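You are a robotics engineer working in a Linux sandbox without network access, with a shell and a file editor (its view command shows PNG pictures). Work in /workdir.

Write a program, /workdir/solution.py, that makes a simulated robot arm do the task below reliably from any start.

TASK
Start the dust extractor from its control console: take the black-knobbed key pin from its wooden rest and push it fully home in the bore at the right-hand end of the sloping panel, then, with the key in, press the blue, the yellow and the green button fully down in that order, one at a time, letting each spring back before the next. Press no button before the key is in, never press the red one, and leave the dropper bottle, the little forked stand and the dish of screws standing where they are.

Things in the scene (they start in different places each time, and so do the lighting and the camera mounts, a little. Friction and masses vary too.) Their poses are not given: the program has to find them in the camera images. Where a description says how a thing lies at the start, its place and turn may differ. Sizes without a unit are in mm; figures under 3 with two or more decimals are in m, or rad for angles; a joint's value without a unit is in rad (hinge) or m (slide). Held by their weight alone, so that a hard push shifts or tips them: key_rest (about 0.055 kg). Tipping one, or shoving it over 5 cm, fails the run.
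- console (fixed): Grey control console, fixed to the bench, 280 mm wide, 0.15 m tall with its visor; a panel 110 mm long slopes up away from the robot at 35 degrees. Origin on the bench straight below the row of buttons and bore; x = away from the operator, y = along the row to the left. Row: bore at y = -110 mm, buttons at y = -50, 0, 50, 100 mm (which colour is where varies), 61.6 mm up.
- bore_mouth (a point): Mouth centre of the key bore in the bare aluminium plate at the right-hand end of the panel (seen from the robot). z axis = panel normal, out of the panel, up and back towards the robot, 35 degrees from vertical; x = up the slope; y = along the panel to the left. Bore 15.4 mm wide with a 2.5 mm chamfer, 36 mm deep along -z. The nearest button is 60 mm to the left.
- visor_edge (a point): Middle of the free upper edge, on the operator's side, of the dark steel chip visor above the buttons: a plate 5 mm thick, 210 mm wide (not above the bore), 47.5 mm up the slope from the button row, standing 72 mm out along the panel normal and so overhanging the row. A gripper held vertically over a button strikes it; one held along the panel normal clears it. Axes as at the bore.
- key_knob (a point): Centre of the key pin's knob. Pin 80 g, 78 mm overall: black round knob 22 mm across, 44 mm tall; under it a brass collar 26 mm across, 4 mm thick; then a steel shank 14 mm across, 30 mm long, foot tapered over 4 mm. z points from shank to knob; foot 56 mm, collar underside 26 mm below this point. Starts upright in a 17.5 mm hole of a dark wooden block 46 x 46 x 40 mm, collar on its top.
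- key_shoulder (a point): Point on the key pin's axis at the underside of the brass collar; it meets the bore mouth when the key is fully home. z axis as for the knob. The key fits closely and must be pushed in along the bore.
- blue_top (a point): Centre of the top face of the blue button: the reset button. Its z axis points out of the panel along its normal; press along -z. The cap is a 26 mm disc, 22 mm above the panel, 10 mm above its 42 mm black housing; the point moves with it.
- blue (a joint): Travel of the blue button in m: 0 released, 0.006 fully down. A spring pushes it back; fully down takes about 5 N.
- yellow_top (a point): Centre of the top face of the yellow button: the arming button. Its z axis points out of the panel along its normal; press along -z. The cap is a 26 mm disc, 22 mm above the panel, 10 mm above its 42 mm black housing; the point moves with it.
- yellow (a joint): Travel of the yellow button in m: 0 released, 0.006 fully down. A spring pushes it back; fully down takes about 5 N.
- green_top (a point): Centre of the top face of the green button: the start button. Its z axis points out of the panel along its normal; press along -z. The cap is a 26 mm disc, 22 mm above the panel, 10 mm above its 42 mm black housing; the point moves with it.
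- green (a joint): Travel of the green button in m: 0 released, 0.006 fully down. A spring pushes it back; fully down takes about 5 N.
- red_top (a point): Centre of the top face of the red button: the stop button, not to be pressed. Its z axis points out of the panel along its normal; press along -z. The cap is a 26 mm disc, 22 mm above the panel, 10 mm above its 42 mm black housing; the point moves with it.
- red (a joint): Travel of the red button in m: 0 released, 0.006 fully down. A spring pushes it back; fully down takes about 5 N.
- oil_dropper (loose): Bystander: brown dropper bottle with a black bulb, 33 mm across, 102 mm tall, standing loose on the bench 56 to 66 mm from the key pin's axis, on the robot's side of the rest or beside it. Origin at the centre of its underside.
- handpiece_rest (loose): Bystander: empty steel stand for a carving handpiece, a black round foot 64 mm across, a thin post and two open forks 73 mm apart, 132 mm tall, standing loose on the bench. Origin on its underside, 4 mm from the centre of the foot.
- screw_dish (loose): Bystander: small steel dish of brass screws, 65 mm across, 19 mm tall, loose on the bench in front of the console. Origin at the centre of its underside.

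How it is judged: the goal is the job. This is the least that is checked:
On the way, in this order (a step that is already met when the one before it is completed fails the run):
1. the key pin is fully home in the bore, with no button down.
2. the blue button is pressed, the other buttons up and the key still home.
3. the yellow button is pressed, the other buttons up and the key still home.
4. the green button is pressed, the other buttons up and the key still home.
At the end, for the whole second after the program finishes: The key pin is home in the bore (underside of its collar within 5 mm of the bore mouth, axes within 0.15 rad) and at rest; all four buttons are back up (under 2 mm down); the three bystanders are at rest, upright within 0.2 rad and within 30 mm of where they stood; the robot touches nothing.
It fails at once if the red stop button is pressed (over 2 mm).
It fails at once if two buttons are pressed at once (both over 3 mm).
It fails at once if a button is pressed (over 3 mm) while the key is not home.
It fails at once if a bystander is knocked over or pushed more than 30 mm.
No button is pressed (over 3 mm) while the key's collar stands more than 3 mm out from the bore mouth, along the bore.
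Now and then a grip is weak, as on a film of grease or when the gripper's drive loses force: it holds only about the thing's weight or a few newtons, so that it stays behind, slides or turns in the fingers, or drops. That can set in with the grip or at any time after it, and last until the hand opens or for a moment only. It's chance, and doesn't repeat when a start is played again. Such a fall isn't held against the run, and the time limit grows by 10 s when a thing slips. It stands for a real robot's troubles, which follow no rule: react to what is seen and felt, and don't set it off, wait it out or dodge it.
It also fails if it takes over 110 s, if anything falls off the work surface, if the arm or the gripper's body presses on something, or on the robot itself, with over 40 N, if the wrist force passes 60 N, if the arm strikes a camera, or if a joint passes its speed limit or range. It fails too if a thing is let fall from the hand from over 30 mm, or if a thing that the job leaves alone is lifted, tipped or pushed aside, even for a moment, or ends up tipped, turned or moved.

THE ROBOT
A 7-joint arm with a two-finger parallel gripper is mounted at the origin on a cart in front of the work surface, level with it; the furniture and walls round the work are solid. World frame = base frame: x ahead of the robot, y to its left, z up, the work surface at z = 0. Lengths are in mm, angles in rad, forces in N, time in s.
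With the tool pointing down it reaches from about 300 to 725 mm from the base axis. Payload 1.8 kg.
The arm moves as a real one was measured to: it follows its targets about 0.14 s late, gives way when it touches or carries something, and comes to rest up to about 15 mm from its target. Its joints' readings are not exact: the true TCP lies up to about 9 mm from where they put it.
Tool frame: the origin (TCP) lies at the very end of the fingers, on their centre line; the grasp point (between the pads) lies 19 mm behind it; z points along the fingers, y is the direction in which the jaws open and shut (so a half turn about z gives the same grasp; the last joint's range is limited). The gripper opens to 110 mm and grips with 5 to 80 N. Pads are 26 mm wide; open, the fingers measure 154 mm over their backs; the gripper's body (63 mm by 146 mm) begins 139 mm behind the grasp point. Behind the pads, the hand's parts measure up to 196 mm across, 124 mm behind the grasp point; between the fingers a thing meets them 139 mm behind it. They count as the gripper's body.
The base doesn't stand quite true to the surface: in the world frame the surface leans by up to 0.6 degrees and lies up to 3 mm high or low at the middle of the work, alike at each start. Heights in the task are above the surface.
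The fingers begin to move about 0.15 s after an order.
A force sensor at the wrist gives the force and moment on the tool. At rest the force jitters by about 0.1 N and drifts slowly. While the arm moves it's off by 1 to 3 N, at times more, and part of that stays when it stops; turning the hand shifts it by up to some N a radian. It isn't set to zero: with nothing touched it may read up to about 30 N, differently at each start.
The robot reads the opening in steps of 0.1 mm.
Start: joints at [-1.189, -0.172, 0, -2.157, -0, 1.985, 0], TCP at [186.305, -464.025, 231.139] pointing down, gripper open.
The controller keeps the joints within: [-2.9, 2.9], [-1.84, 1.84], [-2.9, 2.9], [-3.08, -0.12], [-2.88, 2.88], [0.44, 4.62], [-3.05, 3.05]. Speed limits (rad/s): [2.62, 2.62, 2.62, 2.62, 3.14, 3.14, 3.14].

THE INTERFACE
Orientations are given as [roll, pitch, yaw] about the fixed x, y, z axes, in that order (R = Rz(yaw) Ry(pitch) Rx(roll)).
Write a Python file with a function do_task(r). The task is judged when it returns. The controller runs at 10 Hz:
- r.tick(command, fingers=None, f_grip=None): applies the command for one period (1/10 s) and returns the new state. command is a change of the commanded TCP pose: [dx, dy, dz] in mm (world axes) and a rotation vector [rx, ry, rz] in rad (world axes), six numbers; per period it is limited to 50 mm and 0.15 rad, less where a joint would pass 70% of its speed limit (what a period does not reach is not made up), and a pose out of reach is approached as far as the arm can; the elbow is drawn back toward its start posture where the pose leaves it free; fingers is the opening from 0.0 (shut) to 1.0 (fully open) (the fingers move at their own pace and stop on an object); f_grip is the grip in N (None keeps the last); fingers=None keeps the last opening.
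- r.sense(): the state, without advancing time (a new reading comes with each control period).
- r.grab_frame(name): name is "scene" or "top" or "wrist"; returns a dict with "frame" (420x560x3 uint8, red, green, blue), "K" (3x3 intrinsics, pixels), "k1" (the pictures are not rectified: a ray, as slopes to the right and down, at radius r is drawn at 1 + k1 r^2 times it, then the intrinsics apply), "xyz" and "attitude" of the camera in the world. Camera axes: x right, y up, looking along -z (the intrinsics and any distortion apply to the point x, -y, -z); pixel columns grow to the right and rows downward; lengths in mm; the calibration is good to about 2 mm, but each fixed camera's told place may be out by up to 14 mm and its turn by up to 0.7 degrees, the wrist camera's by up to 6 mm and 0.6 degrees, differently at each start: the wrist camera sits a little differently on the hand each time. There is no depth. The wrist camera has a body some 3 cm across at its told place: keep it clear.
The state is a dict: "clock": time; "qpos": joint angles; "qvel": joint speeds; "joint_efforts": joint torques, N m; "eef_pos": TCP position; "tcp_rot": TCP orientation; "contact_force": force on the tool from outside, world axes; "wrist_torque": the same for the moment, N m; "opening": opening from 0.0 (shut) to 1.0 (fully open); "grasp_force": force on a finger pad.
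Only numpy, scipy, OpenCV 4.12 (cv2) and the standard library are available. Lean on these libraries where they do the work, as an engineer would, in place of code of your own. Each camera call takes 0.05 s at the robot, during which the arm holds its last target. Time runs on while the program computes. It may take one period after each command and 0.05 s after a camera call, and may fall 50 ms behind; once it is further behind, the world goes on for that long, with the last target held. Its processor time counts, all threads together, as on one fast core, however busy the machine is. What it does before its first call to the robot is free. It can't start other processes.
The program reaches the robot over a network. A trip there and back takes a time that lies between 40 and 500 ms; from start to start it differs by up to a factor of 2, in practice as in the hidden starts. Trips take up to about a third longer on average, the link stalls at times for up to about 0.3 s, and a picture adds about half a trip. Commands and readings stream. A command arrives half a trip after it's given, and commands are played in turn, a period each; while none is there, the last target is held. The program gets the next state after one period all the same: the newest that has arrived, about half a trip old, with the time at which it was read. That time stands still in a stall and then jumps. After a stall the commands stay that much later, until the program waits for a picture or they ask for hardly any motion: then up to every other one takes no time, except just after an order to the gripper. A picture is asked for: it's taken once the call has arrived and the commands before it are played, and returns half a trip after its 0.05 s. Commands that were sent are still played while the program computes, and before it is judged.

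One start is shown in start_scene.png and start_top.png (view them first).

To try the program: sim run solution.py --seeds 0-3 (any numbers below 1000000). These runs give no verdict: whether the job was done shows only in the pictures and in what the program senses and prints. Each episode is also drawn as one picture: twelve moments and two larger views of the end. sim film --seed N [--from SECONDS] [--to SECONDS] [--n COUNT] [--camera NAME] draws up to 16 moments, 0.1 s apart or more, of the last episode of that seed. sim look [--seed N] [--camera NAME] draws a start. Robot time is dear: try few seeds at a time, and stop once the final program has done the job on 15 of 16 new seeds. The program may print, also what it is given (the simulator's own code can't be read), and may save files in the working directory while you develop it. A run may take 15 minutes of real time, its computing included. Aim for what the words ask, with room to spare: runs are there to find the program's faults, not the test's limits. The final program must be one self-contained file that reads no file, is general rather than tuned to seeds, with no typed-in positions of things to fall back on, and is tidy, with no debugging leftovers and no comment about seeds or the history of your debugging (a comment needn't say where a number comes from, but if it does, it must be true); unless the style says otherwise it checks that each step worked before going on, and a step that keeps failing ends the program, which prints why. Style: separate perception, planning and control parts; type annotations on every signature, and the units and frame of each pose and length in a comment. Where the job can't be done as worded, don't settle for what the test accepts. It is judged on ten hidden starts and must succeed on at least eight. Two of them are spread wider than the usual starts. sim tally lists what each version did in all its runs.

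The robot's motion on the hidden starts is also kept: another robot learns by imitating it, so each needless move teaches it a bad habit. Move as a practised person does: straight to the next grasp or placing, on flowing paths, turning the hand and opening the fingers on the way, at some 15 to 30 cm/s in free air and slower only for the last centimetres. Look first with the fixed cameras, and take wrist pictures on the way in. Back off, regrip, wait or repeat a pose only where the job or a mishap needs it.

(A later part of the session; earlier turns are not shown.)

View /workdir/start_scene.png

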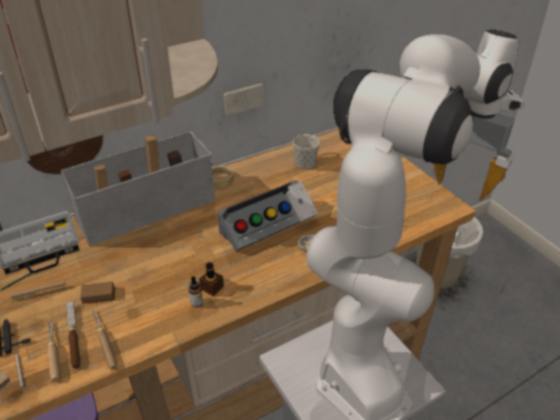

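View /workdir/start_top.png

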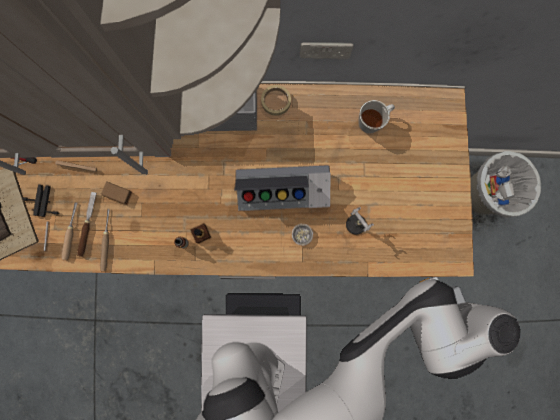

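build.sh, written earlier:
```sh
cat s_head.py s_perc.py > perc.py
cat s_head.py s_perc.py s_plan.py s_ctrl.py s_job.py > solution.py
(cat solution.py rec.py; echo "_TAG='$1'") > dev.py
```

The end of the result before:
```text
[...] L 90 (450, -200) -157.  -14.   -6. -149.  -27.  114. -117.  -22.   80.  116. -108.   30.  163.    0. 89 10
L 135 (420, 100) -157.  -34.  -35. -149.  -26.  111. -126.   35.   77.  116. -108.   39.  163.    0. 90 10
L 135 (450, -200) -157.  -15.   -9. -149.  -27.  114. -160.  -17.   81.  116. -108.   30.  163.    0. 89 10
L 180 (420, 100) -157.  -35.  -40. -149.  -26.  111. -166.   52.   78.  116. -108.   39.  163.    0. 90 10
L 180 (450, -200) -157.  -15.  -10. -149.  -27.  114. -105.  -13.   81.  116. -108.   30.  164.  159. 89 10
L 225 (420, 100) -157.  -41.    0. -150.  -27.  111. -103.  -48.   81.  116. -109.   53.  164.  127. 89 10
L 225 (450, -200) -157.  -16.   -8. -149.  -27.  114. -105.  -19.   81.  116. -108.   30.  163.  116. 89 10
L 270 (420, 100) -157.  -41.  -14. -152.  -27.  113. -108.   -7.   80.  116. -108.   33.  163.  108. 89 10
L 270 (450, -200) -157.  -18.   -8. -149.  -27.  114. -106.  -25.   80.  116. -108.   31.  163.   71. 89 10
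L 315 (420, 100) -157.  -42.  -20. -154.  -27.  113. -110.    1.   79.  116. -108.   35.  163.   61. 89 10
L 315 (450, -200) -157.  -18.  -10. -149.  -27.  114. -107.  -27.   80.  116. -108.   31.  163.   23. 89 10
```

```bash
cd /workdir && cat build.sh rec.py && cat s_head.py s_perc.py
```

```bash
cd /workdir && cat s_plan.py s_ctrl.py
```

```bash
cd /workdir && cat s_job.py; cat t_plan.py
```

```text
cat s_head.py s_perc.py > perc.py
cat s_head.py s_perc.py s_plan.py s_ctrl.py s_job.py > solution.py
(cat solution.py rec.py; echo "_TAG='$1'") > dev.py


import pickle as _pk, os as _os, hashlib as _hl
np.set_printoptions(precision=2,suppress=True,linewidth=200)
_task=do_task
class _Rec:
    def __init__(s,r):
        s.r=r;s.log=[];s.pics=[];st=r.sense();s.p=np.array(st['eef_pos']);s.R=pose(rpy=st['tcp_rot'])[:3,:3];s.s0=st
    def sense(s): return s.r.sense()
    def tick(s,c,f=None,g=None):
        st=s.r.tick(c,f,g);s.p=s.p+c[:3];s.R=Rotation.from_rotvec(c[3:]).as_matrix()@s.R;s.log.append((s.p,s.R,dict(st,f=f)));return st
    def grab_frame(s,n):
        f=s.r.grab_frame(n);s.pics.append((n+str(len(s.pics)) if s.pics else 'top',f,s.r.sense(),len(s.log)));return f
def do_task(r):
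    q=_Rec(r)
    try: _task(q)
    finally:
        fn='data/%s_%s.pkl'%(_TAG,_hl.md5(np.round(q.pics[0][1]['xyz'],3).tobytes()).hexdigest()[:4]);print(fn)
        _pk.dump((q.log,q.pics),open(fn,'wb'))
"""Start the dust extractor: key pin into its bore, then the blue, yellow and green button.

Lengths are in mm, angles in rad, forces in N. A pose is a 4x4 matrix, in the world
frame unless its comment says otherwise. Frames:
  tool   origin at the fingertips, z along the fingers, y across the jaws, camera at +x
  panel  origin on the panel in the button row, x up the slope, y to the left, z outwards
  key    origin on the key's axis under its collar, z towards the knob
"""
from __future__ import annotations

import itertools
from collections import deque
from dataclasses import dataclass, replace
from typing import Any, Callable, Sequence

import cv2
import numpy as np
from scipy import ndimage
from scipy.interpolate import make_interp_spline
from scipy.optimize import least_squares
from scipy.spatial.transform import Rotation, Slerp

Array = np.ndarray
Vector = Sequence[float] | Array

cv2.setNumThreads(1)

# The console (mm, panel frame).
SLOPE = np.radians(35.0)
ROW_HEIGHT = 61.6  # of the panel frame above the bench
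BORE = np.array([0.0, -113.0, 0.0])  # as measured in pictures; the task's figure is -110
PLATE_SIDES = (-80.3, -146.0)  # y of the aluminium plate's edges
VISOR_EDGE = np.array([[47.5, -80.0, 72.0], [47.5, 130.0, 72.0]])  # its two ends
SLOTS = np.array([-50.0, 0.0, 50.0, 100.0])  # y of the buttons
CAP_TOP, CAP_TRAVEL = 22.0, 6.0
COLOURS = ("red", "green", "blue", "yellow")
SEQUENCE = ("blue", "yellow", "green")

# The key (mm, key frame), its rest and the dropper (mm).
KNOB_TOP, COLLAR_RADIUS = 48.0, 13.0
GRIP_HEIGHT = 32.0  # where the pads hold the knob
KNOB_RADIUS, SHANK_RADIUS, SHANK_LENGTH = 11.0, 7.0, 30.0
REST_HEIGHT, REST_WIDTH = 40.0, 46.0
DROPPER_SHAPE = ((50.0, 17.0), (75.0, 12.0), (98.0, 8.0))  # (height, radius)

# Rims as they show in pictures, bevels included: (z, radius) in mm, panel or key frame.
CAP_RIM, CAP_BASE_RIM, BORE_RIM = (21.5, 12.6), (12.2, 12.6), (-2.5, 8.4)
KNOB_RIM, KNOB_BASE_RIM, COLLAR_RIM = (47.2, 10.6), (4.3, 10.6), (0.15, 12.7)
BAND_RIMS = ((41.5, 10.7), (36.5, 10.7))  # of the brass band round the knob

# The hand (mm, tool frame).
MAX_OPENING = 110.0
PAD_HALF_WIDTH = 13.0
GRASP_POINT = np.array([0.0, 0.0, -19.0])

# The part of the bench that is searched: least and greatest (x, y) in mm, world frame.
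WORK_AREA = np.array([[240.0, -500.0], [780.0, 400.0]])
# Keep-out zone for the wrist: the wall cabinet with its handle and corner shelves, which
# overhangs the bench. Outline as (x, y) in mm, world frame.
CABINET = np.array([(522, 700), (522, 235), (481, 232), (481, 216), (522, 213), (522, 170), (565, 155),
                    (576, 100), (605, 44), (665, -6), (742, -42), (870, -60), (870, 700)], np.float32)
CABINET_UNDERSIDE = 455.0  # mm


class StepFailed(Exception):
    """A step of the job could not be done; the message says why."""


# ---------------------------------------------------------------------------- geometry

def pose(xyz: Vector = (0.0, 0.0, 0.0), rpy: Vector = (0.0, 0.0, 0.0)) -> Array:
    """Pose from a position (mm) and roll, pitch, yaw (rad) about fixed axes."""
    result = np.eye(4)
    result[:3, :3] = Rotation.from_euler("xyz", rpy).as_matrix()
    result[:3, 3] = xyz
    return result


def transform(frame: Array, points: Vector) -> Array:
    """Points (..., 3) given in `frame`, expressed in its parent frame (mm)."""
    return np.asarray(points) @ frame[:3, :3].T + frame[:3, 3]


def displaced(start: Array, change: Vector) -> Array:
    """`start` after a shift (mm) and a turn (rotation vector, rad) along its parent's axes."""
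    result = start.copy()
    result[:3, 3] += change[:3]
    if len(change) == 6:
        result[:3, :3] = Rotation.from_rotvec(change[3:]).as_matrix() @ start[:3, :3]
    return result


def difference(end: Array, start: Array) -> Array:
    """The shift (mm) and turn (rad) that `displaced` needs to get from `start` to `end`."""
    turn = Rotation.from_matrix(end[:3, :3] @ start[:3, :3].T).as_rotvec()
    return np.r_[end[:3, 3] - start[:3, 3], turn]


def heading(frame: Array) -> float:
    """Direction of a frame's x axis seen from above, rad."""
    return float(np.arctan2(frame[1, 0], frame[0, 0]))


def lattice(*axes: Vector) -> Array:
    """Every combination of the given coordinates, shape (len(axes[0]), ..., len(axes))."""
    return np.stack(np.meshgrid(*axes, indexing="ij"), axis=-1).astype(float)


def span(reach: float, step: float) -> Array:
    """Values from -reach to reach, `step` apart."""
    return np.arange(-reach, reach + step / 2, step)


# -------------------------------------------------------------------------- perception

# How the released key hangs in the bore's play, as seen in pictures: pose in the bore's frame.
KEY_SAG = pose((-2.4, 0.0, 1.2), (0.0, -0.06, 0.0))


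@dataclass(frozen=True)
class View:
    """A picture and the camera that took it."""

    image: Array  # RGB, float32
    intrinsics: Array  # pixels
    k1: float
    camera: Array  # pose: x right, y down, z ahead
    tool: Array | None = None  # pose of the hand, for wrist pictures

    @staticmethod
    def of(shot: dict[str, Any]) -> View:
        """View of a frame as the robot delivers it."""
        camera = pose(shot["xyz"], shot["attitude"]) @ pose(rpy=(np.pi, 0.0, 0.0))
        return View(shot["frame"].astype(np.float32), np.asarray(shot["K"]), shot["k1"], camera)

    def project(self, points: Array) -> Array:
        """Pixels (..., 2) of world points (..., 3) in mm."""
        local = (points - self.camera[:3, 3]) @ self.camera[:3, :3]
        slope = local[..., :2] / np.maximum(local[..., 2:], 1.0)
        radius2 = np.minimum(np.sum(slope**2, axis=-1, keepdims=True), 1.5)
        return slope * (1 + self.k1 * radius2) * np.diag(self.intrinsics)[:2] + self.intrinsics[:2, 2]

    def shows(self, points: Array, margin: float = 4.0) -> Array:
        """Which world points (mm) lie inside the picture by `margin` pixels."""
        pixels = self.project(points)
        return np.all((pixels > margin) & (pixels < np.array(self.image.shape[1::-1]) - margin), axis=-1)

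    def plan(self, area: Array, height: float, step: float) -> tuple[Array, Array]:
        """The picture redrawn on the level plane z = `height`, and its world points (mm)."""
        points = lattice(*(np.arange(low, high, step) for low, high in area.T), [height])[:, :, 0]
        return sample(self.image, self.project(points)), points


@dataclass(frozen=True)
class Console:
    """Where the console stands and how its buttons are arranged."""

    panel: Array  # pose of the panel frame
    colours: tuple[str, ...]  # of the buttons, in the order of SLOTS

    @property
    def bore(self) -> Array:
        """Pose of the key frame when the key is home."""
        return self.panel @ pose(BORE)

    def cap(self, colour: str) -> Array:
        """Pose of the top face of a released button, axes as the panel's."""
        return self.panel @ pose((0.0, SLOTS[self.colours.index(colour)], CAP_TOP))


@dataclass(frozen=True)
class Fit:
    """A model's pose as fitted to a picture."""

    pose: Array
    support: float  # share of the model's outline that lies on an edge in the picture


def sample(image: Array, pixels: Array) -> Array:
    """Interpolated image values at a (rows, columns, 2) array of pixels."""
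    return cv2.remap(image, pixels.astype(np.float32), None, cv2.INTER_LINEAR, borderMode=cv2.BORDER_REPLICATE)


def peaks(score: Array, count: int, spacing: int) -> list[tuple[int, int]]:
    """Indices of the highest local maxima of a map, best first."""
    found = np.argwhere(score == ndimage.maximum_filter(score, spacing))
    return [tuple(index) for index in found[np.argsort(-score[tuple(found.T)])[:count]]]


def correlate(image: Array, template: Array) -> Array:
    """Normalised correlation of a map with a template centred on each of its cells."""
    padded = np.pad(image, template.shape[0] // 2, mode="edge")
    return cv2.matchTemplate(padded, cv2.GaussianBlur(template.astype(np.float32), (0, 0), 1.0), cv2.TM_CCOEFF_NORMED)


def colour_strength(image: Array, colour: str) -> Array:
    """How strongly each pixel shows a button's colour."""
    red, green, blue = np.moveaxis(image, -1, 0)
    if colour == "yellow":
        return green - blue - np.abs(red - green)
    own = COLOURS.index(colour)
    return image[..., own] - np.delete(image, own, axis=-1).max(axis=-1)


def find_console(view: View) -> Console:
    """The console in an overhead picture: four coloured discs in an evenly spaced row."""
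    step = 2.0
    image, points = view.plan(WORK_AREA, ROW_HEIGHT + CAP_TOP * np.cos(SLOPE), step)
    radius = np.linalg.norm(lattice(span(22, step), span(22, step)), axis=-1)
    disc, ring = radius < 10, (radius > 16) & (radius < 21)
    kernel = disc / disc.sum() - ring / ring.sum()
    logs = np.log(image + 10)
    scores = [cv2.filter2D(colour_strength(logs, colour), -1, kernel) for colour in COLOURS]
    rows = []
    for caps in map(np.array, itertools.product(*([points[i] for i in peaks(s, 3, 15)] for s in scores))):
        order = np.argsort(caps[:, 1])
        left = (SLOTS - SLOTS.mean()) @ caps[order]
        left /= np.linalg.norm(left) + 1e-9
        origin = caps.mean(axis=0) - SLOTS.mean() * left
        rows.append((np.abs(origin + np.outer(SLOTS, left) - caps[order]).max(), origin, left, order))
    misfit, origin, left, order = min(rows, key=lambda row: row[0])
    if misfit > 8.0:
        raise StepFailed("no row of four buttons in the overhead picture")
    panel = pose(origin, (0.0, -SLOPE, np.arctan2(-left[0], left[1]))) @ pose((0.0, 0.0, -CAP_TOP))
    return Console(panel, tuple(COLOURS[i] for i in order))


def find_rest(view: View) -> tuple[Array, Array]:
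    """Points on the axes of the rest and of the dropper, level with the rest's top (mm, world).

    Both are darker and redder than the bench; the measure of redness ignores shadows.
    """
    step = 2.0
    image, points = view.plan(WORK_AREA, REST_HEIGHT / 4, step)  # low down, as the block's sides show too
    red, green, blue = np.moveaxis(np.log(image + 4), -1, 0)
    redness, darkness = red - green - 0.65 * (green - blue), -(red + green)
    cells = lattice(span(34, step), span(34, step), [0.0])[:, :, 0]
    radius = np.linalg.norm(cells, axis=-1)
    squares = [np.abs(transform(pose(rpy=(0.0, 0.0, yaw)), cells)).max(axis=-1) < REST_WIDTH / 2
               for yaw in np.radians(np.arange(0, 90, 15))]
    rest = np.max([correlate(redness, square & (radius > COLLAR_RADIUS)) + correlate(darkness, square)
                   for square in squares], axis=0)
    inner = radius[5:-5, 5:-5]
    dropper = correlate(redness, (inner > 9) & (inner < 17)) + correlate(darkness, inner < 17)
    pairs = []
    for index in peaks(rest, 5, 21):
        beside = np.where(np.abs(np.linalg.norm(points - points[index], axis=-1) - 62) < 12, dropper, -1.0)
        pairs.append((rest[index] + 0.5 * beside.max(), points[index], points.reshape(-1, 3)[beside.argmax()]))
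    score, rest_at, dropper_at = max(pairs, key=lambda pair: pair[0])
    if score < 1.3:
        raise StepFailed("the key's rest is not to be seen")
    return np.r_[rest_at[:2], REST_HEIGHT], np.r_[dropper_at[:2], REST_HEIGHT]


def greyness(image: Array) -> Array:
    """About 1 on grey and black things and 0.5 on the bench, in light or shadow."""
    return (image[..., 2] + 8) / (image[..., 0] + 8)


def find_clutter(view: View) -> Array:
    """Points (mm, world) of whatever is not bare wood in an overhead picture."""
    image, points = view.plan(WORK_AREA, 10.0, 4.0)
    grey = greyness(image)
    return points[grey > np.median(grey) + 0.25]


def find_lying_key(view: View, area: Array, before: View | None = None) -> Array | None:
    """Pose of the key lying on the bench, its x axis up; None if it is not seen.

    `before` is a picture from the same place without the key: only what has changed counts.
    """
    step = 2.0
    image, points = view.plan(area, COLLAR_RADIUS, step)
    darkness, grey = -np.log(image[..., 0] + 10), greyness(image)
    changed = True
    if before is not None:
        old, _ = before.plan(area, COLLAR_RADIUS, step)
        darkness, grey = darkness + np.log(old[..., 0] + 10), grey - greyness(old)
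        changed = cv2.blur(grey, (9, 9)) > 0.06
    cells = lattice(span(54, step), span(54, step), [0.0])[:, :, 0]
    matches = []
    for yaw in np.radians(np.arange(0, 360, 7.5)):
        key = pose(rpy=(0.0, -np.pi / 2, yaw))
        _, across, along = np.moveaxis(transform(np.linalg.inv(key), cells), -1, 0)
        knob = (np.abs(across) < KNOB_RADIUS) & (along > 4) & (along < KNOB_TOP)
        shank = (np.abs(across) < SHANK_RADIUS) & (along < 0) & (along > -SHANK_LENGTH)
        score = (correlate(darkness, knob) + correlate(grey, knob | shank)) * changed
        matches.append((score.max(), displaced(key, points.reshape(-1, 3)[score.argmax()])))
    score, key = max(matches, key=lambda match: match[0])
    print('lying', score, key[:3, 3], key[:3, 2])
    return key if score > 0.8 else None


# An outline is an array (count, 2, 3) of short segments, in mm in the model's own frame.
# Followed in the picture, each has the higher values of its signal on its right.

def segments(line: Array) -> Array:
    """Outline along a polyline."""
    return np.stack([line[:-1], line[1:]], axis=1)


def arc(rim: tuple[float, float], middle: float, reach: float, count: int, y: float = 0.0) -> Array:
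    """Outline on a rim (z, radius) centred at `y`, `reach` (rad) to either side of the angle `middle`.

    Seen from +z it has the high signal inside, or outside if `reach` is negative.
    """
    z, radius = rim
    angles = middle + np.linspace(reach, -reach, count + 1)
    return segments(np.c_[radius * np.cos(angles), y + radius * np.sin(angles), np.full(count + 1, z)])


def edge_sites(view: View, outline: Array) -> tuple[Array, Array]:
    """Pixels of the middles of a world-frame outline, and unit normals towards its low side."""
    ends = view.project(outline)
    along = ends[:, 1] - ends[:, 0]
    return ends.mean(axis=1), along[:, ::-1] * [1, -1] / np.linalg.norm(along, axis=1, keepdims=True)


def contrast(signal: Array, pixels: Array, normals: Array) -> Array:
    """Drop of the signal across each site, in units of a clear edge."""
    return sample(signal, pixels - 0.75 * normals) - sample(signal, pixels + 0.75 * normals)


def search(view: View, signal: Array, outline: Array, guess: Array, shifts: Array) -> tuple[float, Array]:
    """Best score and pose of an outline among shifts (mm, model frame) of the guess."""
    shifts = shifts.reshape(-1, 3)
    _, normals = edge_sites(view, transform(guess, outline))
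    pixels = view.project(transform(guess, outline.mean(axis=1) + shifts[:, None]))
    scores = np.clip(contrast(cv2.GaussianBlur(signal, (0, 0), 1.2), pixels, normals), -1, 1).mean(axis=1)
    return scores.max(), guess @ pose(shifts[scores.argmax()])


def fit_outline(view: View, signal: Array, outline: Array, start: Array, prior: Array, spread: Vector) -> Fit:
    """Pull an outline from the pose `start` onto the nearby edges of the signal.

    `spread` says how far the pose may lie from `prior`: mm and rad along the model's axes.
    """
    def placed(change: Array) -> Array:
        return prior @ displaced(np.eye(4), change * spread)

    def offsets(change: Array) -> Array:
        return np.sum((view.project(transform(placed(change), outline.mean(axis=1))) - edges) * normals, axis=1)

    def residuals(update: Array) -> Array:
        misses = offsets(change + update)[clear] / 0.6
        return np.r_[np.sign(misses) * np.sqrt(np.log1p(misses**2)), change + update]

    change = difference(np.linalg.inv(prior) @ start, np.eye(4)) / spread
    for reach in (4.0, 2.5, 1.5):  # pixels
        pixels, normals = edge_sites(view, transform(placed(change), outline))
        steps = span(reach, 0.125)
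        profiles = contrast(signal, pixels[:, None] + steps[:, None] * normals[:, None], normals[:, None])
        profiles = ndimage.gaussian_filter1d(profiles, 3.0, axis=1, mode="nearest")
        edges = pixels + steps[np.argmax(profiles * np.exp(-0.5 * (steps / (2 * reach))**2), axis=1), None] * normals
        clear = profiles.max(axis=1) > 0.5
        change = change + least_squares(residuals, np.zeros(6), max_nfev=8).x
    return Fit(placed(change), float(np.mean(clear & (np.abs(offsets(change)) < 1.0))))


def calibrate_mount(view: View, opening: float) -> Array:
    """True pose of the wrist camera in the tool frame, from the outline of the fingers."""
    lines = []
    for side in (1, -1):
        inner, width = side * (opening / 2 + 0.4), PAD_HALF_WIDTH
        corners = [(width, inner + side * 21.4, -40), (width, inner + side * 0.7, 0), (width, inner, 0),
                   (-width, inner, 0), (-width, inner, -80)]
        lines += [segments(np.linspace(corners[i], corners[i + 1], 15)[::-side]) for i in (0, 2, 3)]
    told = np.linalg.inv(view.tool) @ view.camera
    outline = transform(np.linalg.inv(told), np.concatenate(lines))
    red, _, blue = np.moveaxis(view.image, -1, 0)
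    signal = (red - blue) / (red + blue + 10) / 0.08
    _, start = search(view, signal, outline, view.camera, lattice(span(9, 1), span(9, 1), span(8, 2)))
    fit = fit_outline(view, signal, outline, start, view.camera, [3, 3, 3, 0.006, 0.006, 0.006])
    if fit.support < 0.5:
        raise StepFailed("the fingers are not to be seen in the wrist picture")
    return told @ np.linalg.inv(fit.pose) @ view.camera


def refine_console(view: View, console: Console) -> Console:
    """The console's pose from its caps, bore and plate in a wrist picture."""
    shifts = lattice(span(36, 2), span(36, 2), [0.0]).reshape(1, -1, 3)
    votes = np.zeros(shifts.shape[:2])
    for colour in COLOURS:
        patches = cv2.blur(np.clip(colour_strength(view.image, colour), 0, 25), (25, 25))
        points = transform(console.cap(colour), shifts)
        votes += sample(patches, view.project(points)) * view.shows(points)
    guess = console.panel @ pose(shifts[0, votes.argmax()])

    eye = transform(np.linalg.inv(guess), view.camera[:3, 3])
    parts = [arc(BORE_RIM, 0.0, np.pi, 24, BORE[1]),
             segments(np.linspace((25, PLATE_SIDES[0], 0), (-35, PLATE_SIDES[0], 0), 13)),
             segments(np.linspace((-35, PLATE_SIDES[1], 0), (45, PLATE_SIDES[1], 0), 13))]
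    for y in SLOTS:
        near = np.arctan2(eye[1] - y, eye[0])
        parts += [arc(CAP_RIM, near + np.pi, 1.5, 14, y), arc(CAP_BASE_RIM, near, 1.5, 14, y)]
    outline = np.concatenate(parts)
    outline = outline[view.shows(transform(guess, outline.mean(axis=1)))]
    signal = (view.image.max(axis=-1) - 1.7 * view.image.min(axis=-1)) / 10  # low on bright metal
    _, start = search(view, signal, outline, guess, lattice(span(8, 1), span(8, 1), span(12, 3)))
    fit = fit_outline(view, signal, outline, start, console.panel, [20, 20, 20, 0.006, 0.006, 0.04])
    if fit.support * len(outline) < 50:
        raise StepFailed("the console is not to be seen in the wrist picture")
    return replace(console, panel=fit.pose)


def key_outline(view: View, key: Array, held: bool) -> Array:
    """Edges of the black knob and the brass parts that show with the key at this pose."""
    eye = transform(np.linalg.inv(key), view.camera[:3, 3])
    near = np.arctan2(eye[1], eye[0])
    outline = np.concatenate([arc(KNOB_RIM, near + np.pi, -1.5, 24), arc(BAND_RIMS[0], near, -1.0, 12),
                              arc(BAND_RIMS[1], near, 1.0, 12), arc(KNOB_BASE_RIM, near, -1.3, 16),
                              arc(COLLAR_RIM, near, 1.3, 16)])
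    if held:  # the pads hide the flanks
        outline = outline[np.abs(transform(np.linalg.inv(view.tool) @ key, outline.mean(axis=1))[:, 1]) < 8.5]
    return outline


def key_signal(view: View) -> Array:
    """Low on the black knob; high on brass, wood, the fingers and bare metal."""
    return np.sqrt(np.maximum(view.image[..., 0] - 0.6 * view.image[..., 2], 0) + 4) / 0.7


def locate_key(view: View, guess: Array, shifts: Array, spread: Vector, held: bool = False) -> Fit:
    """Pose of the key near a guess, trying the shifts (mm, key frame) first."""
    signal = key_signal(view)
    _, start = search(view, signal, key_outline(view, guess, held), guess, shifts)
    return fit_outline(view, signal, key_outline(view, start, held), start, guess, spread)


def locate_standing_key(view: View, guess: Array) -> Array | None:
    """Pose of the key upright in its rest, within 4 cm of the guess; None if it is not there."""
    fit = locate_key(view, guess, lattice(span(42, 1.2), span(42, 1.2), [0.0]), [30, 30, 2, 0.005, 0.005, 0.001])
    return fit.pose if fit.support > 0.6 else None


def locate_held_key(view: View, held: Array) -> Array | None:
    """Pose of the key in the tool frame, where it was last at `held`; None if it is not seen."""
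    expected = view.tool @ held
    fit = locate_key(view, expected, lattice(span(4, 1), span(2, 1), [0.0]), [3, 2, 1.5, 0.015, 0.015, 0.001], True)
    if fit.support < 0.75:  # it has slid or turned between the pads
        signal, shifts = key_signal(view), lattice(span(12, 0.75), span(1, 1), np.arange(-28, 9, 4))
        turned = [expected @ pose((0.0, 0.0, GRIP_HEIGHT), (0.0, tilt, 0.0)) @ pose((0.0, 0.0, -GRIP_HEIGHT))
                  for tilt in span(0.8, 0.05)]
        found = sorted((search(view, signal, key_outline(view, key, True), key, shifts) for key in turned),
                       key=lambda match: -match[0])
        fits = [fit_outline(view, signal, key_outline(view, key, True), key, key, [4, 1, 6, 0.015, 0.1, 0.001])
                for _, key in found[:4]]
        fit = max([fit, *fits], key=lambda each: each.support)
    return np.linalg.inv(view.tool) @ fit.pose if fit.support > 0.5 else None


def key_protrusion(view: View, console: Console) -> float | None:
    """How far (mm) the released key's collar stands out from the bore; None if it is not in it."""
    seated = console.bore @ KEY_SAG
    fit = locate_key(view, seated, lattice(span(1, 1), span(1, 1), np.arange(-3, 27)), [0.4, 0.7, 10, 0.02, 0.01, 0.001])
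    return float((np.linalg.inv(seated) @ fit.pose)[2, 3]) if fit.support > 0.6 else None
```

```text
# ---------------------------------------------------------------------------- planning

PERIOD = 0.1  # s
FAST, CAREFUL, PUSHING = 300.0, 110.0, 35.0  # top speeds, mm/s
ACCELERATION = 700.0  # mm/s^2
LEVER = np.array([1.0, 1.0, 1.0, 250.0, 250.0, 250.0])  # mm that a unit of shift or turn counts for
TRAVEL_HEIGHT = 175.0  # mm: TCP height at which a held key clears the dropper
GRASP_OPENING = 44.0  # mm
WRIST_RANGE = 2.85  # rad that the hand may turn to either side of the arm's bearing

# The hand leans towards its camera by half the panel's slope, both on the key and on the
# buttons: that clears the visor, and keeps the wrist away from its stretched, singular pose.
LEAN = np.radians(17.0)
USABLE_LEAN = np.radians([3.0, 32.0])  # of the hand on a key that is to go into the bore

# Tool poses in the key frame: on the standing key, and from above and from behind on a lying one.
STANDING_GRASP = pose((0.0, 0.0, GRIP_HEIGHT), (np.pi, LEAN, 0.0)) @ pose(-GRASP_POINT)
LYING_GRASP = pose((-8.0, 0.0, 28.0), (np.pi, np.pi / 2, 0.0))
LOW_GRASP = pose((-1.0, 0.0, 15.0), (np.pi, np.radians(25.0), 0.0))
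# Where a dropped key is laid down to change the grasp: key pose on the bench's right front
# corner, so that the low hand is out over the floor.
REGRASP_PLACE = pose((380.0, -520.0, COLLAR_RADIUS), (0.0, -np.pi / 2, 0.0))


def raised(tool: Array, frame: Array, height: float) -> Array:
    """A tool pose moved by `height` (mm) along the z axis of `frame`."""
    return displaced(tool, frame[:3, 2] * height)


def at_height(tool: Array, z: float) -> Array:
    """A tool pose moved straight up or down to the world height z (mm)."""
    return displaced(tool, (0.0, 0.0, z - tool[2, 3]))


def wrist_yaw(tool: Array) -> tuple[float, float]:
    """The arm's bearing, and the hand's heading counted from it (rad)."""
    bearing = float(np.arctan2(tool[1, 3], tool[0, 3]))
    return bearing, (heading(tool) - bearing + np.pi) % (2 * np.pi) - np.pi


def hand_clearance(tool: Array, opening: float, balls: Array) -> float:
    """Least gap (mm) between the hand and balls, given as rows of (x, y, z, radius) in mm."""
    x, y, z = transform(np.linalg.inv(tool), balls[:, :3]).T
    half_thickness = np.where(z > -110, PAD_HALF_WIDTH, 32.0)
    half_width = np.minimum(opening / 2 + 1 - 0.54 * np.minimum(z, 0), 98.0)
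    gaps = np.maximum([np.abs(x) - half_thickness, np.abs(y) - half_width, z], 0)
    return float(np.min(np.linalg.norm(gaps, axis=0) - balls[:, 3]))


def cabinet_clearance(tool: Array) -> float:
    """Gap (mm) between the wrist housing and the wall cabinet."""
    axis = transform(tool, np.outer(np.linspace(-260.0, -420.0, 5), (0, 0, 1)))
    return min(np.hypot(min(cv2.pointPolygonTest(CABINET, (x, y), True), 0), max(CABINET_UNDERSIDE - z, 0))
               for x, y, z in axis) - 50.0


def obstacles(console: Console, dropper: Array) -> Array:
    """The visor's edge and the dropper as balls: rows of (x, y, z, radius) in mm."""
    visor = transform(console.panel, np.linspace(*VISOR_EDGE, 22))
    return np.r_[np.c_[visor, np.full(len(visor), 4.0)], [(*dropper[:2], *ball) for ball in DROPPER_SHAPE]]


def plan_at_rest(rest: Array, grasp: Array, tool: Array, console: Console, balls: Array) -> Array:
    """Pose of the key in its rest (mm), turned so that the hand has room and turns little.

    `grasp` is the hand's pose in the key frame, `tool` its present pose.
    """
    def cost(key: Array) -> float:
        hand = key @ grasp
        room = min(hand_clearance(raised(hand, key, up), GRASP_OPENING, balls) for up in (0.0, 40.0))
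        headroom = cabinet_clearance(at_height(hand, 150.0))
        turning = abs(heading(key) - heading(console.panel)) + 0.5 * abs(heading(key) - heading(tool))
        return turning + (max(20 - room, 0) / 5)**2 + (max(50 - headroom, 0) / 12)**2

    yaws = np.arange(max(np.arctan2(rest[1], rest[0]) - WRIST_RANGE, -2.75), 1.6, 0.08)
    return min((pose(rest, (0.0, 0.0, yaw)) for yaw in yaws), key=cost)


def plan_at_bore(console: Console, held: Array, balls: Array) -> Array:
    """Pose of the key in the bore, turned no more than it takes to keep the fingers off the visor."""
    for roll in np.radians([0.0, 10.0, 20.0, 30.0]):
        key = console.bore @ pose(rpy=(0.0, 0.0, roll))
        if hand_clearance(key @ np.linalg.inv(held), GRASP_OPENING, balls) > 5.0:
            break
    return key


def plan_touch(console: Console) -> Array:
    """Pose of the shut hand touching a cap, in the cap's frame; it leans less near the cabinet."""
    for share in np.linspace(1.0, 0.0, 5):
        lean = share * LEAN  # the pads' upper corner leads, so the fingers aim below the centre
        touch = pose((-7.0 * share, 0.0, PAD_HALF_WIDTH * np.sin(lean)), (np.pi, lean, 0.0))
        hovering = (raised(console.cap(colour) @ touch, console.panel, 40.0) for colour in SEQUENCE)
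        if min(map(cabinet_clearance, hovering)) > 30.0:
            break
    return touch


def plan_lying_grasp(key: Array) -> Array:
    """Pose of the hand on a lying key, as square to it as the wrist's range allows."""
    grasp = key @ LYING_GRASP
    _, yaw = wrist_yaw(grasp)
    return displaced(grasp, (0.0, 0.0, 0.0, 0.0, 0.0, np.clip(yaw, -WRIST_RANGE, WRIST_RANGE) - yaw))


def transfer(start: Array, goal: Array) -> list[Array]:
    """Way points that take the hand from `start` to `goal` above everything on the bench."""
    change = difference(goal, start)
    lifted = at_height(start, max(TRAVEL_HEIGHT, start[2, 3]))
    turn = sum(wrist_yaw(goal)) - sum(wrist_yaw(start))
    if abs(turn) > 2.9:  # the short way round might cross the last joint's limit
        halfway = displaced(lifted, (*change[:2] / 2, 0.0, 0.0, 0.0, turn / 2))
        return [lifted, *transfer(halfway, goal)]
    share = 1 - 50.0 / max(np.linalg.norm(change[:2]), 150.0)
    return [lifted, at_height(displaced(start, change * share), max(TRAVEL_HEIGHT, goal[2, 3])), goal]


class Trajectory:
    """A path through tool poses with rounded corners, timed to ease in and out."""

    SAMPLES = 600

    def __init__(self, points: Sequence[Array], speed: float, blend: float) -> None:
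        """Corners are rounded off over `blend` mm to either side; `speed` is in mm/s."""
        legs = [np.linalg.norm(difference(b, a) * LEVER) + 1e-6 for a, b in itertools.pairwise(points)]
        reached = np.r_[0.0, np.cumsum(legs)]
        length, knots = reached[-1], np.array(points)
        along = np.linspace(0.0, length, self.SAMPLES + 1)
        turns = Slerp(reached, Rotation.from_matrix(knots[:, :3, :3]))(along).as_matrix()
        path = np.c_[make_interp_spline(reached, knots[:, :3, 3], k=1)(along), turns.reshape(-1, 9)]
        half = int(self.SAMPLES * min(blend / length, 0.5))
        padded = np.pad(path, ((half, half), (0, 0)), mode="reflect", reflect_type="odd")
        self.path = ndimage.uniform_filter1d(padded, 2 * half + 1, axis=0)[half:half + len(path)]
        ramp = max(min(speed / ACCELERATION, np.sqrt(length / ACCELERATION)) * np.pi / 2, 0.25)
        self.duration = max(length / speed + ramp, 2 * ramp)  # s
        self.times = np.linspace(0.0, self.duration, 200)
        pace = 1 - np.cos(np.pi * np.minimum(np.minimum(self.times, self.times[::-1]) / ramp, 1.0))
        self.progress = np.cumsum(pace) / pace.sum()

    def at(self, time: float) -> Array:
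        """The tool pose at a time (s) from the start."""
        row = self.path[round(self.SAMPLES * np.interp(time, self.times, self.progress))]
        return pose(row[:3], Rotation.from_matrix(row[3:].reshape(3, 3)).as_euler("xyz"))


# ----------------------------------------------------------------------------- control

LAG, LAG_SPREAD = 6, 3  # periods from a command to the reading that shows it, and give or take
TRIM_RATE = 0.3  # share of the missing trim that is made up in a period
TRIM_LIMIT = np.array([20.0, 20.0, 20.0, 0.06, 0.06, 0.06])  # mm, rad
NO_TRIM = np.zeros(6)
FULL_GAIN = np.eye(3)
PUSH_FORCE = 8.0  # N: more than a button's spring gives
PUSH_DEPTH = 19.0  # mm that the soft arm is sent past a stop to build up that force and more
CRAWL = 0.25  # share of the planned speed while the readings have to catch up

Condition = Callable[[], bool]


def never() -> bool:
    """The condition that does not come true."""
    return False


def gain_along(frame: Array, gains: Vector) -> Array:
    """Trim gain (3x3, world axes) from the gains along a frame's axes."""
    return frame[:3, :3] @ np.diag(gains) @ frame[:3, :3].T


class Arm:
    """Streams poses to the soft, late arm and trims away the error that its friction leaves."""

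    def __init__(self, robot: Any) -> None:
        self.robot = robot
        self.state = robot.sense()
        self.goal = self.sent = self.tool  # where the hand should be, and what it was told
        self.trim = NO_TRIM  # mm and rad, world axes: from `goal` to `sent`
        self.history = deque([(self.goal, self.trim)] * (LAG + LAG_SPREAD), LAG + LAG_SPREAD)
        self.fingers: tuple[float | None, float | None] = (None, None)

    @property
    def tool(self) -> Array:
        """Pose of the hand as last read."""
        return pose(self.state["eef_pos"], self.state["tcp_rot"])

    @property
    def opening(self) -> float:
        """Gap between the pads as last read, mm."""
        return self.state["opening"] * MAX_OPENING

    @property
    def force(self) -> Array:
        """Force on the hand as last read: N, world axes, not zeroed."""
        return np.asarray(self.state["contact_force"])

    def offset(self, target: Array, frame: Array) -> Array:
        """Where the hand was last read, from the tool pose `target`: mm along the axes of `frame`."""
        return (self.state["eef_pos"] - target[:3, 3]) @ frame[:3, :3]

    def set_fingers(self, opening: float, grip: float | None = None) -> None:
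        """Order an opening (mm) and a grip (N); they go out with the next step."""
        self.fingers = (opening / MAX_OPENING, grip)

    def look(self, camera: str) -> View:
        """Take a picture. By its return the arm has come to rest, which shows the trim it needs."""
        view = View.of(self.robot.grab_frame(camera))
        self.state = self.robot.sense()
        self.goal, self.trim = self.tool, difference(self.sent, self.tool)
        self.history.extend([(self.goal, self.trim)] * len(self.history))
        return view

    def step(self, goal: Array, trim: Array | None = None, gain: Array = FULL_GAIN) -> None:
        """Aim at a tool pose for one period.

        The trim goes over to `trim` if that is given; otherwise it follows the readings with `gain`.
        """
        wanted = self._needed_trim(gain) if trim is None else trim
        self.trim = self.trim + TRIM_RATE * (np.clip(wanted, -TRIM_LIMIT, TRIM_LIMIT) - self.trim)
        target = displaced(goal, self.trim)
        self.state = self.robot.tick(difference(target, self.sent), *self.fingers)
        self.goal, self.sent = goal, target
        self.history.append((goal, self.trim))

    def _needed_trim(self, gain: Array) -> Array:
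        """Compare the reading with the nearest of the goals that it may be the answer to."""
        tool = self.tool
        errors = np.array([difference(tool, goal) for goal, _ in list(self.history)[:2 * LAG_SPREAD + 1]])
        trust = 1 / (1 + (np.linalg.norm((errors[-1] - errors[0]) * LEVER) / 80)**4)  # none at speed
        errors = ndimage.zoom(errors, (10, 1), order=1)
        error = errors[np.linalg.norm(errors * LEVER, axis=1).argmin()]
        return trust * (self.history[LAG_SPREAD][1] - np.r_[gain @ error[:3], error[3:]])

    def move(self, points: Sequence[Array], speed: float = FAST, blend: float = 30.0, *, trim: Array | None = None,
             gain: Array = FULL_GAIN, crawl: Condition = never, abort: Condition = never) -> bool:
        """Glide through tool poses at up to `speed` mm/s, slowing down while `crawl` holds.

        Brakes and says False if `abort` comes true.
        """
        trajectory = Trajectory([self.goal, *points], speed, blend)
        time, pace = 0.0, 1.0
        while time < trajectory.duration - PERIOD / 2:
            if abort():
                for share in (0.6, 0.25):
                    time += PERIOD * pace * share
                    self.step(trajectory.at(time), self.trim)
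                return False
            pace += 0.5 * ((CRAWL if crawl() else 1.0) - pace)
            time += PERIOD * pace
            self.step(trajectory.at(time), trim, gain)
        return True

    def hold_until(self, done: Condition, periods: int, *, trim: Array | None = None, gain: Array = FULL_GAIN) -> bool:
        """Keep the goal until `done`, for at most so many periods; says whether it came true."""
        for _ in range(periods):
            if done():
                return True
            self.step(self.goal, trim, gain)
        return False

    def push(self, points: Sequence[Array], frame: Array, zero: Array, gain: Array,
             speed: float = PUSHING, crawl: Condition = never) -> bool:
        """Go slowly through tool poses and press, along -z of `frame`, on a stop at the last of them.

        Says whether the hand came to a stand against PUSH_FORCE over the force reading `zero`.
        """
        depths: deque[float] = deque(maxlen=2)

        def stopped() -> bool:
            depths.append(self.offset(points[-1], frame)[2])
            force = (self.force - zero) @ frame[:3, 2]
            return force > PUSH_FORCE and (np.ptp(depths) < 0.6 or force > 1.5 * PUSH_FORCE)

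        beyond = raised(points[-1], frame, -PUSH_DEPTH)
        for path in ([*points[:-1], beyond], [raised(beyond, frame, -PUSH_DEPTH / 2)]):
            if (not self.move(path, speed, 8.0, gain=gain, crawl=crawl, abort=stopped)
                    or self.hold_until(stopped, LAG + LAG_SPREAD, gain=gain)):
                return True
        return False

    def unload(self, frame: Array) -> None:
        """After a push along -z of `frame`, take the goal back to where the hand stands."""
        self.move([raised(self.goal, frame, self.offset(self.goal, frame)[2])], trim=self.trim)
```

```text
# ----------------------------------------------------------------------------- the job

GRIP, FIRM_GRIP = 45.0, 10.0  # N: ordered, and the least that is trusted to lift the key
INWARD_TRIM = np.array([8.0, 0.0, -1.0])  # mm, panel frame: what friction takes on the way in
PANEL_GAINS = (0.3, 1.0, 0.0)  # up the slope the error is mostly known, and what is left dies away
DOWNWARD_GAIN = np.diag([1.0, 1.0, 0.0])
AIMS = (-1.2, -4.0, 1.6)  # mm along a hole's x axis, one for each try: the least certain direction
LOOK_HEIGHT = 62.0  # mm out from the seated pose, where the pictures at a hole are taken
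HOME_TOLERANCE = 2.5  # mm
WORLD = np.eye(4)


class KeyLost(Exception):
    """The key has to be fetched again; the message says why."""

    def __init__(self, reason: str, in_rest: bool) -> None:
        super().__init__(reason)
        self.in_rest = in_rest  # whether the rest is the place to look first


class Job:
    """The steps of the task, each with its check. `held` is the key's pose in the tool frame."""

    def __init__(self, robot: Any) -> None:
        """Survey the bench from above and calibrate the wrist camera on the fingers."""
        self.arm = Arm(robot)
        self.park = self.arm.tool  # a pose out of the overhead camera's way
        self.overhead = self.arm.look("top")
        self.console = find_console(self.overhead)
        self.rest, self.dropper = find_rest(self.overhead)  # mm
        self.overhead_error = np.zeros(3)  # mm to add to what the overhead camera says
        view = replace(self.arm.look("wrist"), tool=self.arm.tool)
        self.told_mount = np.linalg.inv(view.tool) @ view.camera  # camera poses, tool frame
        self.mount = calibrate_mount(view, self.arm.opening)

    def run(self) -> None:
        """Do the whole job."""
        fetch = self.take_from_rest
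        for _ in range(4):
            try:
                self.insert(fetch())
                break
            except KeyLost as mishap:
                print(f"Fetching the key again: {mishap}")
                fetch = self.take_from_rest if mishap.in_rest else self.take_from_bench
        else:
            raise StepFailed("the key kept getting away")
        self.press_buttons()

    def look(self) -> View:
        """Wrist picture with the calibrated camera pose."""
        view = self.arm.look("wrist")
        tool = view.camera @ np.linalg.inv(self.told_mount)
        return replace(view, tool=tool, camera=tool @ self.mount)

    def hand_empty(self) -> bool:
        """Whether the fingers have shut on nothing."""
        return self.arm.opening < 12.0

    def obstacles(self) -> Array:
        """What the hand has to keep off: rows of (x, y, z, radius) in mm."""
        return obstacles(self.console, self.dropper)

    def inward_trim(self) -> Array:
        """Trim (mm and rad, world axes) for moving towards the panel."""
        return np.r_[self.console.panel[:3, :3] @ INWARD_TRIM, 0.0, 0.0, 0.0]

    # Taking the key

    def take_from_rest(self) -> Array:
        """Grasp the standing key; returns `held`."""
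        arm = self.arm
        key = plan_at_rest(self.rest, STANDING_GRASP, arm.goal, self.console, self.obstacles())
        hover = at_height(displaced(key @ STANDING_GRASP, -10 * key[:3, 0]), 140.0)
        arm.set_fingers(70.0)
        arm.move(transfer(arm.goal, hover), blend=50.0)
        key = locate_standing_key(self.look(), key)
        if key is None:
            raise KeyLost("it is not in its rest", in_rest=False)
        print('key', key[:3, 3], heading(key), cabinet_clearance(hover))
        if not self.overhead_error.any():  # that camera is off by much the same everywhere
            self.overhead_error = (key[:3, 3] - self.rest) * [1, 1, 0]
            self.console = replace(self.console, panel=displaced(self.console.panel, self.overhead_error))
            self.dropper = self.dropper + self.overhead_error
        self.rest = key[:3, 3]
        self.descend(key @ STANDING_GRASP, 120.0)
        return self.grip(key, in_rest=True)

    def descend(self, grasp: Array, height: float) -> None:
        """Come straight down to a grasp from the given height (mm), slowly while still off centre."""
        arm = self.arm

        def off_centre() -> bool:
            return bool(np.any(np.abs(arm.offset(grasp, axes)[:2]) > [5.0, 2.5]))

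        axes = pose(rpy=(0.0, 0.0, heading(grasp)))
        arm.set_fingers(GRASP_OPENING)
        arm.move([at_height(grasp, height), grasp], CAREFUL, 20.0,
                 crawl=lambda: arm.goal[2, 3] < grasp[2, 3] + 35.0 and off_centre())
        arm.hold_until(lambda: not off_centre(), 10)

    def grip(self, key: Array, in_rest: bool) -> Array:
        """Shut the fingers on the key at this pose, again if they hold too weakly; returns `held`."""
        arm = self.arm
        for _ in range(2):
            arm.set_fingers(0.0, GRIP)
            if arm.hold_until(lambda: arm.state["grasp_force"] > FIRM_GRIP and 12 < arm.opening < 27, 16, trim=arm.trim):
                held = np.linalg.inv(arm.tool) @ key
                print('gripped', held[:3, 3] - np.linalg.inv(STANDING_GRASP)[:3, 3], arm.state['clock'])
                held[1, 3] = 0.0  # the jaws centre it
                return held
            arm.set_fingers(GRASP_OPENING)
            arm.hold_until(lambda: arm.opening > 30.0, 12, trim=arm.trim)
        arm.move([at_height(arm.goal, TRAVEL_HEIGHT)])
        raise KeyLost("the fingers got no firm hold", in_rest)

    def take_from_bench(self) -> Array:
        """Find a dropped key, pick it up and change to a grasp that suits the bore; returns `held`."""
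        arm = self.arm
        arm.set_fingers(MAX_OPENING)
        arm.move(transfer(arm.goal, self.park), blend=50.0, trim=NO_TRIM)
        key = find_lying_key(arm.look("top"), WORK_AREA, self.overhead)
        if key is None:
            raise StepFailed("the key is nowhere to be seen on the bench")
        clutter = find_clutter(self.overhead) + self.overhead_error
        key = displaced(key, self.overhead_error)
        arm.move(transfer(arm.goal, at_height(plan_lying_grasp(key), 150.0)), blend=50.0)
        key = find_lying_key(self.look(), key[:2, 3] + [[-70.0], [70.0]])
        if key is None:
            raise KeyLost("it is not where the overhead camera saw it", in_rest=False)
        grasp = plan_lying_grasp(key)
        balls = np.r_[self.obstacles(), [(*self.rest, REST_WIDTH / 2)], np.c_[clutter, np.zeros(len(clutter))]]
        print('room', hand_clearance(grasp, GRASP_OPENING, balls), cabinet_clearance(grasp))
        if min(hand_clearance(grasp, GRASP_OPENING, balls), cabinet_clearance(grasp)) < 0.0:
            raise StepFailed("the dropped key lies too close to something to be picked up")
        self.descend(grasp, 120.0)
        return self.regrasp(self.grip(key, in_rest=False))

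    def regrasp(self, held: Array) -> Array:
        """Lay the key down in a clear place and swing the hand round behind it; returns the new `held`."""
        arm = self.arm
        laid = REGRASP_PLACE @ np.linalg.inv(held)
        self.carry([*transfer(arm.goal, at_height(laid, 90.0)), raised(laid, WORLD, 12.0)])
        arm.hold_until(never, 3)
        zero = arm.force
        arm.push([laid], WORLD, zero, DOWNWARD_GAIN)
        key = arm.tool @ held
        arm.unload(WORLD)
        arm.set_fingers(32.0)
        low = key @ LOW_GRASP
        arm.move([raised(arm.goal, WORLD, 8.0), raised(low, WORLD, 12.0)], 130.0, 5.0)
        arm.hold_until(never, LAG)
        arm.push([low], WORLD, arm.force, DOWNWARD_GAIN)
        arm.unload(WORLD)
        return self.grip(key, in_rest=False)

    # Inserting it

    def carry(self, points: Sequence[Array], trim: Array | None = None) -> None:
        """Move the key through tool poses, stopping if it leaves the fingers."""
        if not self.arm.move(points, blend=45.0, trim=trim, abort=self.hand_empty):
            over_rest = np.linalg.norm(self.arm.tool[:2, 3] - self.rest[:2]) < 40.0
            raise KeyLost("it slipped from the fingers", in_rest=bool(over_rest))

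    def insert(self, held: Array) -> None:
        """Carry the key to the bore, push it home and let go."""
        arm = self.arm
        socket = plan_at_bore(self.console, held, self.obstacles())
        home = socket @ np.linalg.inv(held)
        self.carry([at_height(arm.goal, TRAVEL_HEIGHT), raised(home, socket, 110.0), raised(home, socket, LOOK_HEIGHT)],
                   self.inward_trim())
        view = self.look()
        for aim in AIMS:
            c = self.console
            self.console = refine_console(view, self.console)
            print('console', self.console.panel[:3, 3], difference(self.console.bore, c.bore)[:3])
            if self.hand_empty():
                break
            seen = locate_held_key(view, held)
            if seen is None:
                raise StepFailed("the key cannot be made out between the fingers")
            print('held', difference(seen, held), arm.opening, arm.state['grasp_force'])
            held = seen
            if not USABLE_LEAN[0] < np.arctan2(-held[0, 2], -held[2, 2]) < USABLE_LEAN[1]:
                self.put_back(held)
                raise KeyLost("it turned in the fingers", in_rest=True)
            socket = displaced(plan_at_bore(self.console, held, self.obstacles()), aim * self.console.panel[:3, 0])
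            seated = self.seat(socket, held, gain_along(self.console.panel, PANEL_GAINS))
            view = self.look()
            if seated:
                self.console = refine_console(view, self.console)
                break
        else:
            raise StepFailed("the key would not go into the bore")
        protrusion = key_protrusion(view, self.console)
        print('home', protrusion)
        if protrusion is None or protrusion > HOME_TOLERANCE:
            self.tap_home()

    def seat(self, socket: Array, held: Array, gain: Array) -> bool:
        """Push the key into a hole, let go if it went in, and back off; says whether it did.

        `socket` is the key's pose when seated, `gain` the trim gain on the way in.
        """
        arm, zero = self.arm, self.arm.force
        home = socket @ np.linalg.inv(held)

        def foot() -> Array:
            """The key's foot as last read, from the mouth: mm along the socket's axes."""
            return transform(np.linalg.inv(socket) @ arm.tool @ held, (0.0, 0.0, -SHANK_LENGTH))

        def feeling() -> bool:
            """Whether it is off centre just before the mouth, or not yet known to have entered."""
            sent = difference(arm.goal, home)[:3] @ socket[:3, 2] - SHANK_LENGTH
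            return bool(np.linalg.norm(foot()[:2]) > 2.5 if 0 < sent < 16 else sent < -8 and foot()[2] > -4)

        arm.push([raised(home, socket, 52.0), home], socket, zero, gain, crawl=feeling)
        print('pushed', foot(), arm.trim[:3] @ socket[:3, :3], arm.state['clock'])
        if foot()[2] > -20:  # caught on the rim: ease off, so that it can slide to the middle
            caught, level = foot()[2], gain_along(socket, (1.0, 1.0, 0.0))
            arm.move([raised(home, socket, caught + SHANK_LENGTH - 4.0)], CAREFUL, gain=level)
            arm.hold_until(lambda: foot()[2] < caught - 2.0, 12, gain=level)
            arm.push([home], socket, zero, level, crawl=feeling)
            print('pushed again', foot())
        seated = bool(foot()[2] < -20)
        arm.unload(socket)
        if seated:
            arm.set_fingers(GRASP_OPENING)
        arm.move([raised(home, socket, LOOK_HEIGHT)], 150.0, trim=NO_TRIM if seated else arm.trim)
        return seated

    def put_back(self, held: Array) -> None:
        """Stand the key in its rest again and let go."""
        arm = self.arm
        socket = plan_at_rest(self.rest, np.linalg.inv(held), arm.goal, self.console, self.obstacles())
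        self.carry(transfer(arm.goal, raised(socket @ np.linalg.inv(held), socket, 85.0)))
        for aim in AIMS:
            seen = locate_held_key(self.look(), held)
            print('held back', None if seen is None else difference(seen, held))
            if self.hand_empty():
                return
            held = held if seen is None else seen
            if self.seat(socket @ pose((aim, 0.0, 0.0)), held, DOWNWARD_GAIN):
                return
        raise StepFailed("the key turned in the fingers and would not go back into its rest")

    def tap_home(self) -> None:
        """Push on the knob with the shut fingertips, and feel whether the key is home."""
        arm, panel = self.arm, self.console.panel
        on_knob = self.console.bore @ pose((-4.0, 0.0, KNOB_TOP)) @ plan_touch(self.console)
        zero = arm.force
        arm.move([raised(on_knob, panel, 40.0)], CAREFUL, trim=self.inward_trim())
        arm.set_fingers(0.0, GRIP)
        met = arm.push([on_knob], panel, zero, gain_along(panel, PANEL_GAINS))
        protrusion = arm.offset(on_knob, panel)[2]
        print('tap', met, protrusion)
        arm.move([raised(on_knob, panel, 30.0)], 150.0, trim=NO_TRIM)
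        if not met:
            raise KeyLost("it is not in the bore", in_rest=False)
        if protrusion > HOME_TOLERANCE:
            raise StepFailed(f"the key sticks {protrusion:.0f} mm short of home")

    # Pressing the buttons

    def press_buttons(self) -> None:
        """Press the buttons in their order with the shut fingertips, then withdraw."""
        arm, panel = self.arm, self.console.panel
        touch, zero = plan_touch(self.console), arm.force
        arm.set_fingers(0.0, GRIP)
        lift: list[Array] = []
        for colour in SEQUENCE:
            on_cap = self.console.cap(colour) @ touch
            above = raised(on_cap, panel, 38.0)
            for _ in range(3):
                arm.move([*lift, above, raised(on_cap, panel, 6.0)], 220.0, 14.0, trim=self.inward_trim())
                lift = [above]
                if self.press(on_cap, zero):
                    break
                print(f"The {colour} button did not go fully down")
            else:
                arm.move(lift, trim=NO_TRIM)
                raise StepFailed(f"the {colour} button would not go fully down")
        arm.move([raised(above, panel, 20.0)], 220.0, trim=NO_TRIM)

    def press(self, on_cap: Array, zero: Array) -> bool:
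        """Press the cap that the tool pose `on_cap` touches; says whether it was felt to bottom out."""
        arm, panel = self.arm, self.console.panel
        stopped = arm.push([raised(on_cap, panel, -CAP_TRAVEL)], panel, zero, gain_along(panel, PANEL_GAINS), 50.0)
        up_slope, sideways, height = arm.offset(on_cap, panel)
        print('press', stopped, arm.offset(on_cap, panel), (arm.force - zero) @ panel[:3, :3], arm.state['clock'])
        return stopped and bool(np.hypot(up_slope, sideways) < 11.0 and height < 2.0 - CAP_TRAVEL)


def do_task(r: Any) -> None:
    """Run the job on the robot `r`, or say why it had to be given up."""
    try:
        Job(r).run()
    except StepFailed as failure:
        print(f"Stopped: {failure}")
from solution import *
from fit2 import ik,Q0,fkf
np.set_printoptions(precision=1,suppress=True,linewidth=200)
g=np.random.default_rng(0);T0=pose((186.3,-464,231.1),(np.pi,0,-1.189));rows=[]
def run(legs):
    P=[T0]
    for pts,sp in legs:
        pts=pts(P[-1]) if callable(pts) else pts
        t=Trajectory([P[-1],*pts],sp,45);P+=[t.at(x) for x in np.arange(.1,t.duration+.1,.1)]
    q=Q0;Q=[]
    for T in P: q=ik(q,T[:3,3],T[:3,:3],np.r_[0,[.12]*6]);Q.append(q)
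    return P,np.degrees(Q)
for n in range(60):
    left=n%3>0
    rest=np.array([g.uniform(350,500),g.uniform(100,280) if left else g.uniform(-400,-240),40]);an=g.uniform(-1.35,1.35);dr=rest-58*np.array([np.cos(an),np.sin(an),0])
    c=Console(pose((g.uniform(510,660),g.uniform(-170,20),61.6),(0,-SLOPE,g.uniform(-.32,.32))),('red','green','yellow','blue'))
    balls=obstacles(c,dr)
    if np.linalg.norm(balls[:22,:2]-rest[:2],axis=1).min()<90: continue
    K=plan_at_rest(rest,STANDING_GRASP,T0,c,balls);G=K@STANDING_GRASP;h=at_height(displaced(G,-10*K[:3,0]),140);B=plan_at_bore(c,np.linalg.inv(STANDING_GRASP),balls);H=B@STANDING_GRASP;t=plan_touch(c)
    P,Q=run([(transfer(T0,h),300),([at_height(G,120),G],110),([at_height(G,175),raised(H,B,110),raised(H,B,62)],300),([H],50),([raised(c.cap('blue')@t,c.panel,58)],200)])
    rows.append(np.r_[rest[:2],np.degrees([an,heading(K)]),hand_clearance(G,44,balls),min(map(cabinet_clearance,P)),hand_clearance(H,44,balls),np.degrees(heading(np.linalg.inv(c.bore)@B)),np.degrees(np.arcsin(-t[0,2])),Q[:,3].min(),Q[:,5].max(),np.abs(Q[:,6]).max(),np.abs(Q[:,2]).max(),np.abs(np.diff(Q,axis=0)).max()*10,len(P)/10])
print('x y an yaw room cab visor roll lean q4 q6max q7 q3 vmax T');print(np.array(rows))
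print('lying')
for yaw in range(0,360,45):
  for xy in((420,100),(450,-200)):
    c=Console(pose((590,-90,61.6),(0,-SLOPE,0)),('red','green','yellow','blue'));balls=obstacles(c,np.zeros(3))
    G=plan_lying_grasp(pose((*xy,13),(0,-np.pi/2,np.radians(yaw))));laid=REGRASP_PLACE@LYING_GRASP;low=REGRASP_PLACE@LOW_GRASP;B=plan_at_bore(c,np.linalg.inv(LOW_GRASP),balls);H=B@LOW_GRASP
    P,Q=run([(transfer(T0,at_height(G,150)),300),([G],110),(transfer(G,at_height(laid,90))+[laid],300),([low],130),([at_height(low,175),raised(H,B,110),raised(H,B,62)],300)])
    print('L',yaw,xy,Q.min(0).round(),Q.max(0).round(),round(np.abs(np.diff(Q,axis=0)).max()*10),round(np.degrees(heading(np.linalg.inv(c.bore)@B))))
```

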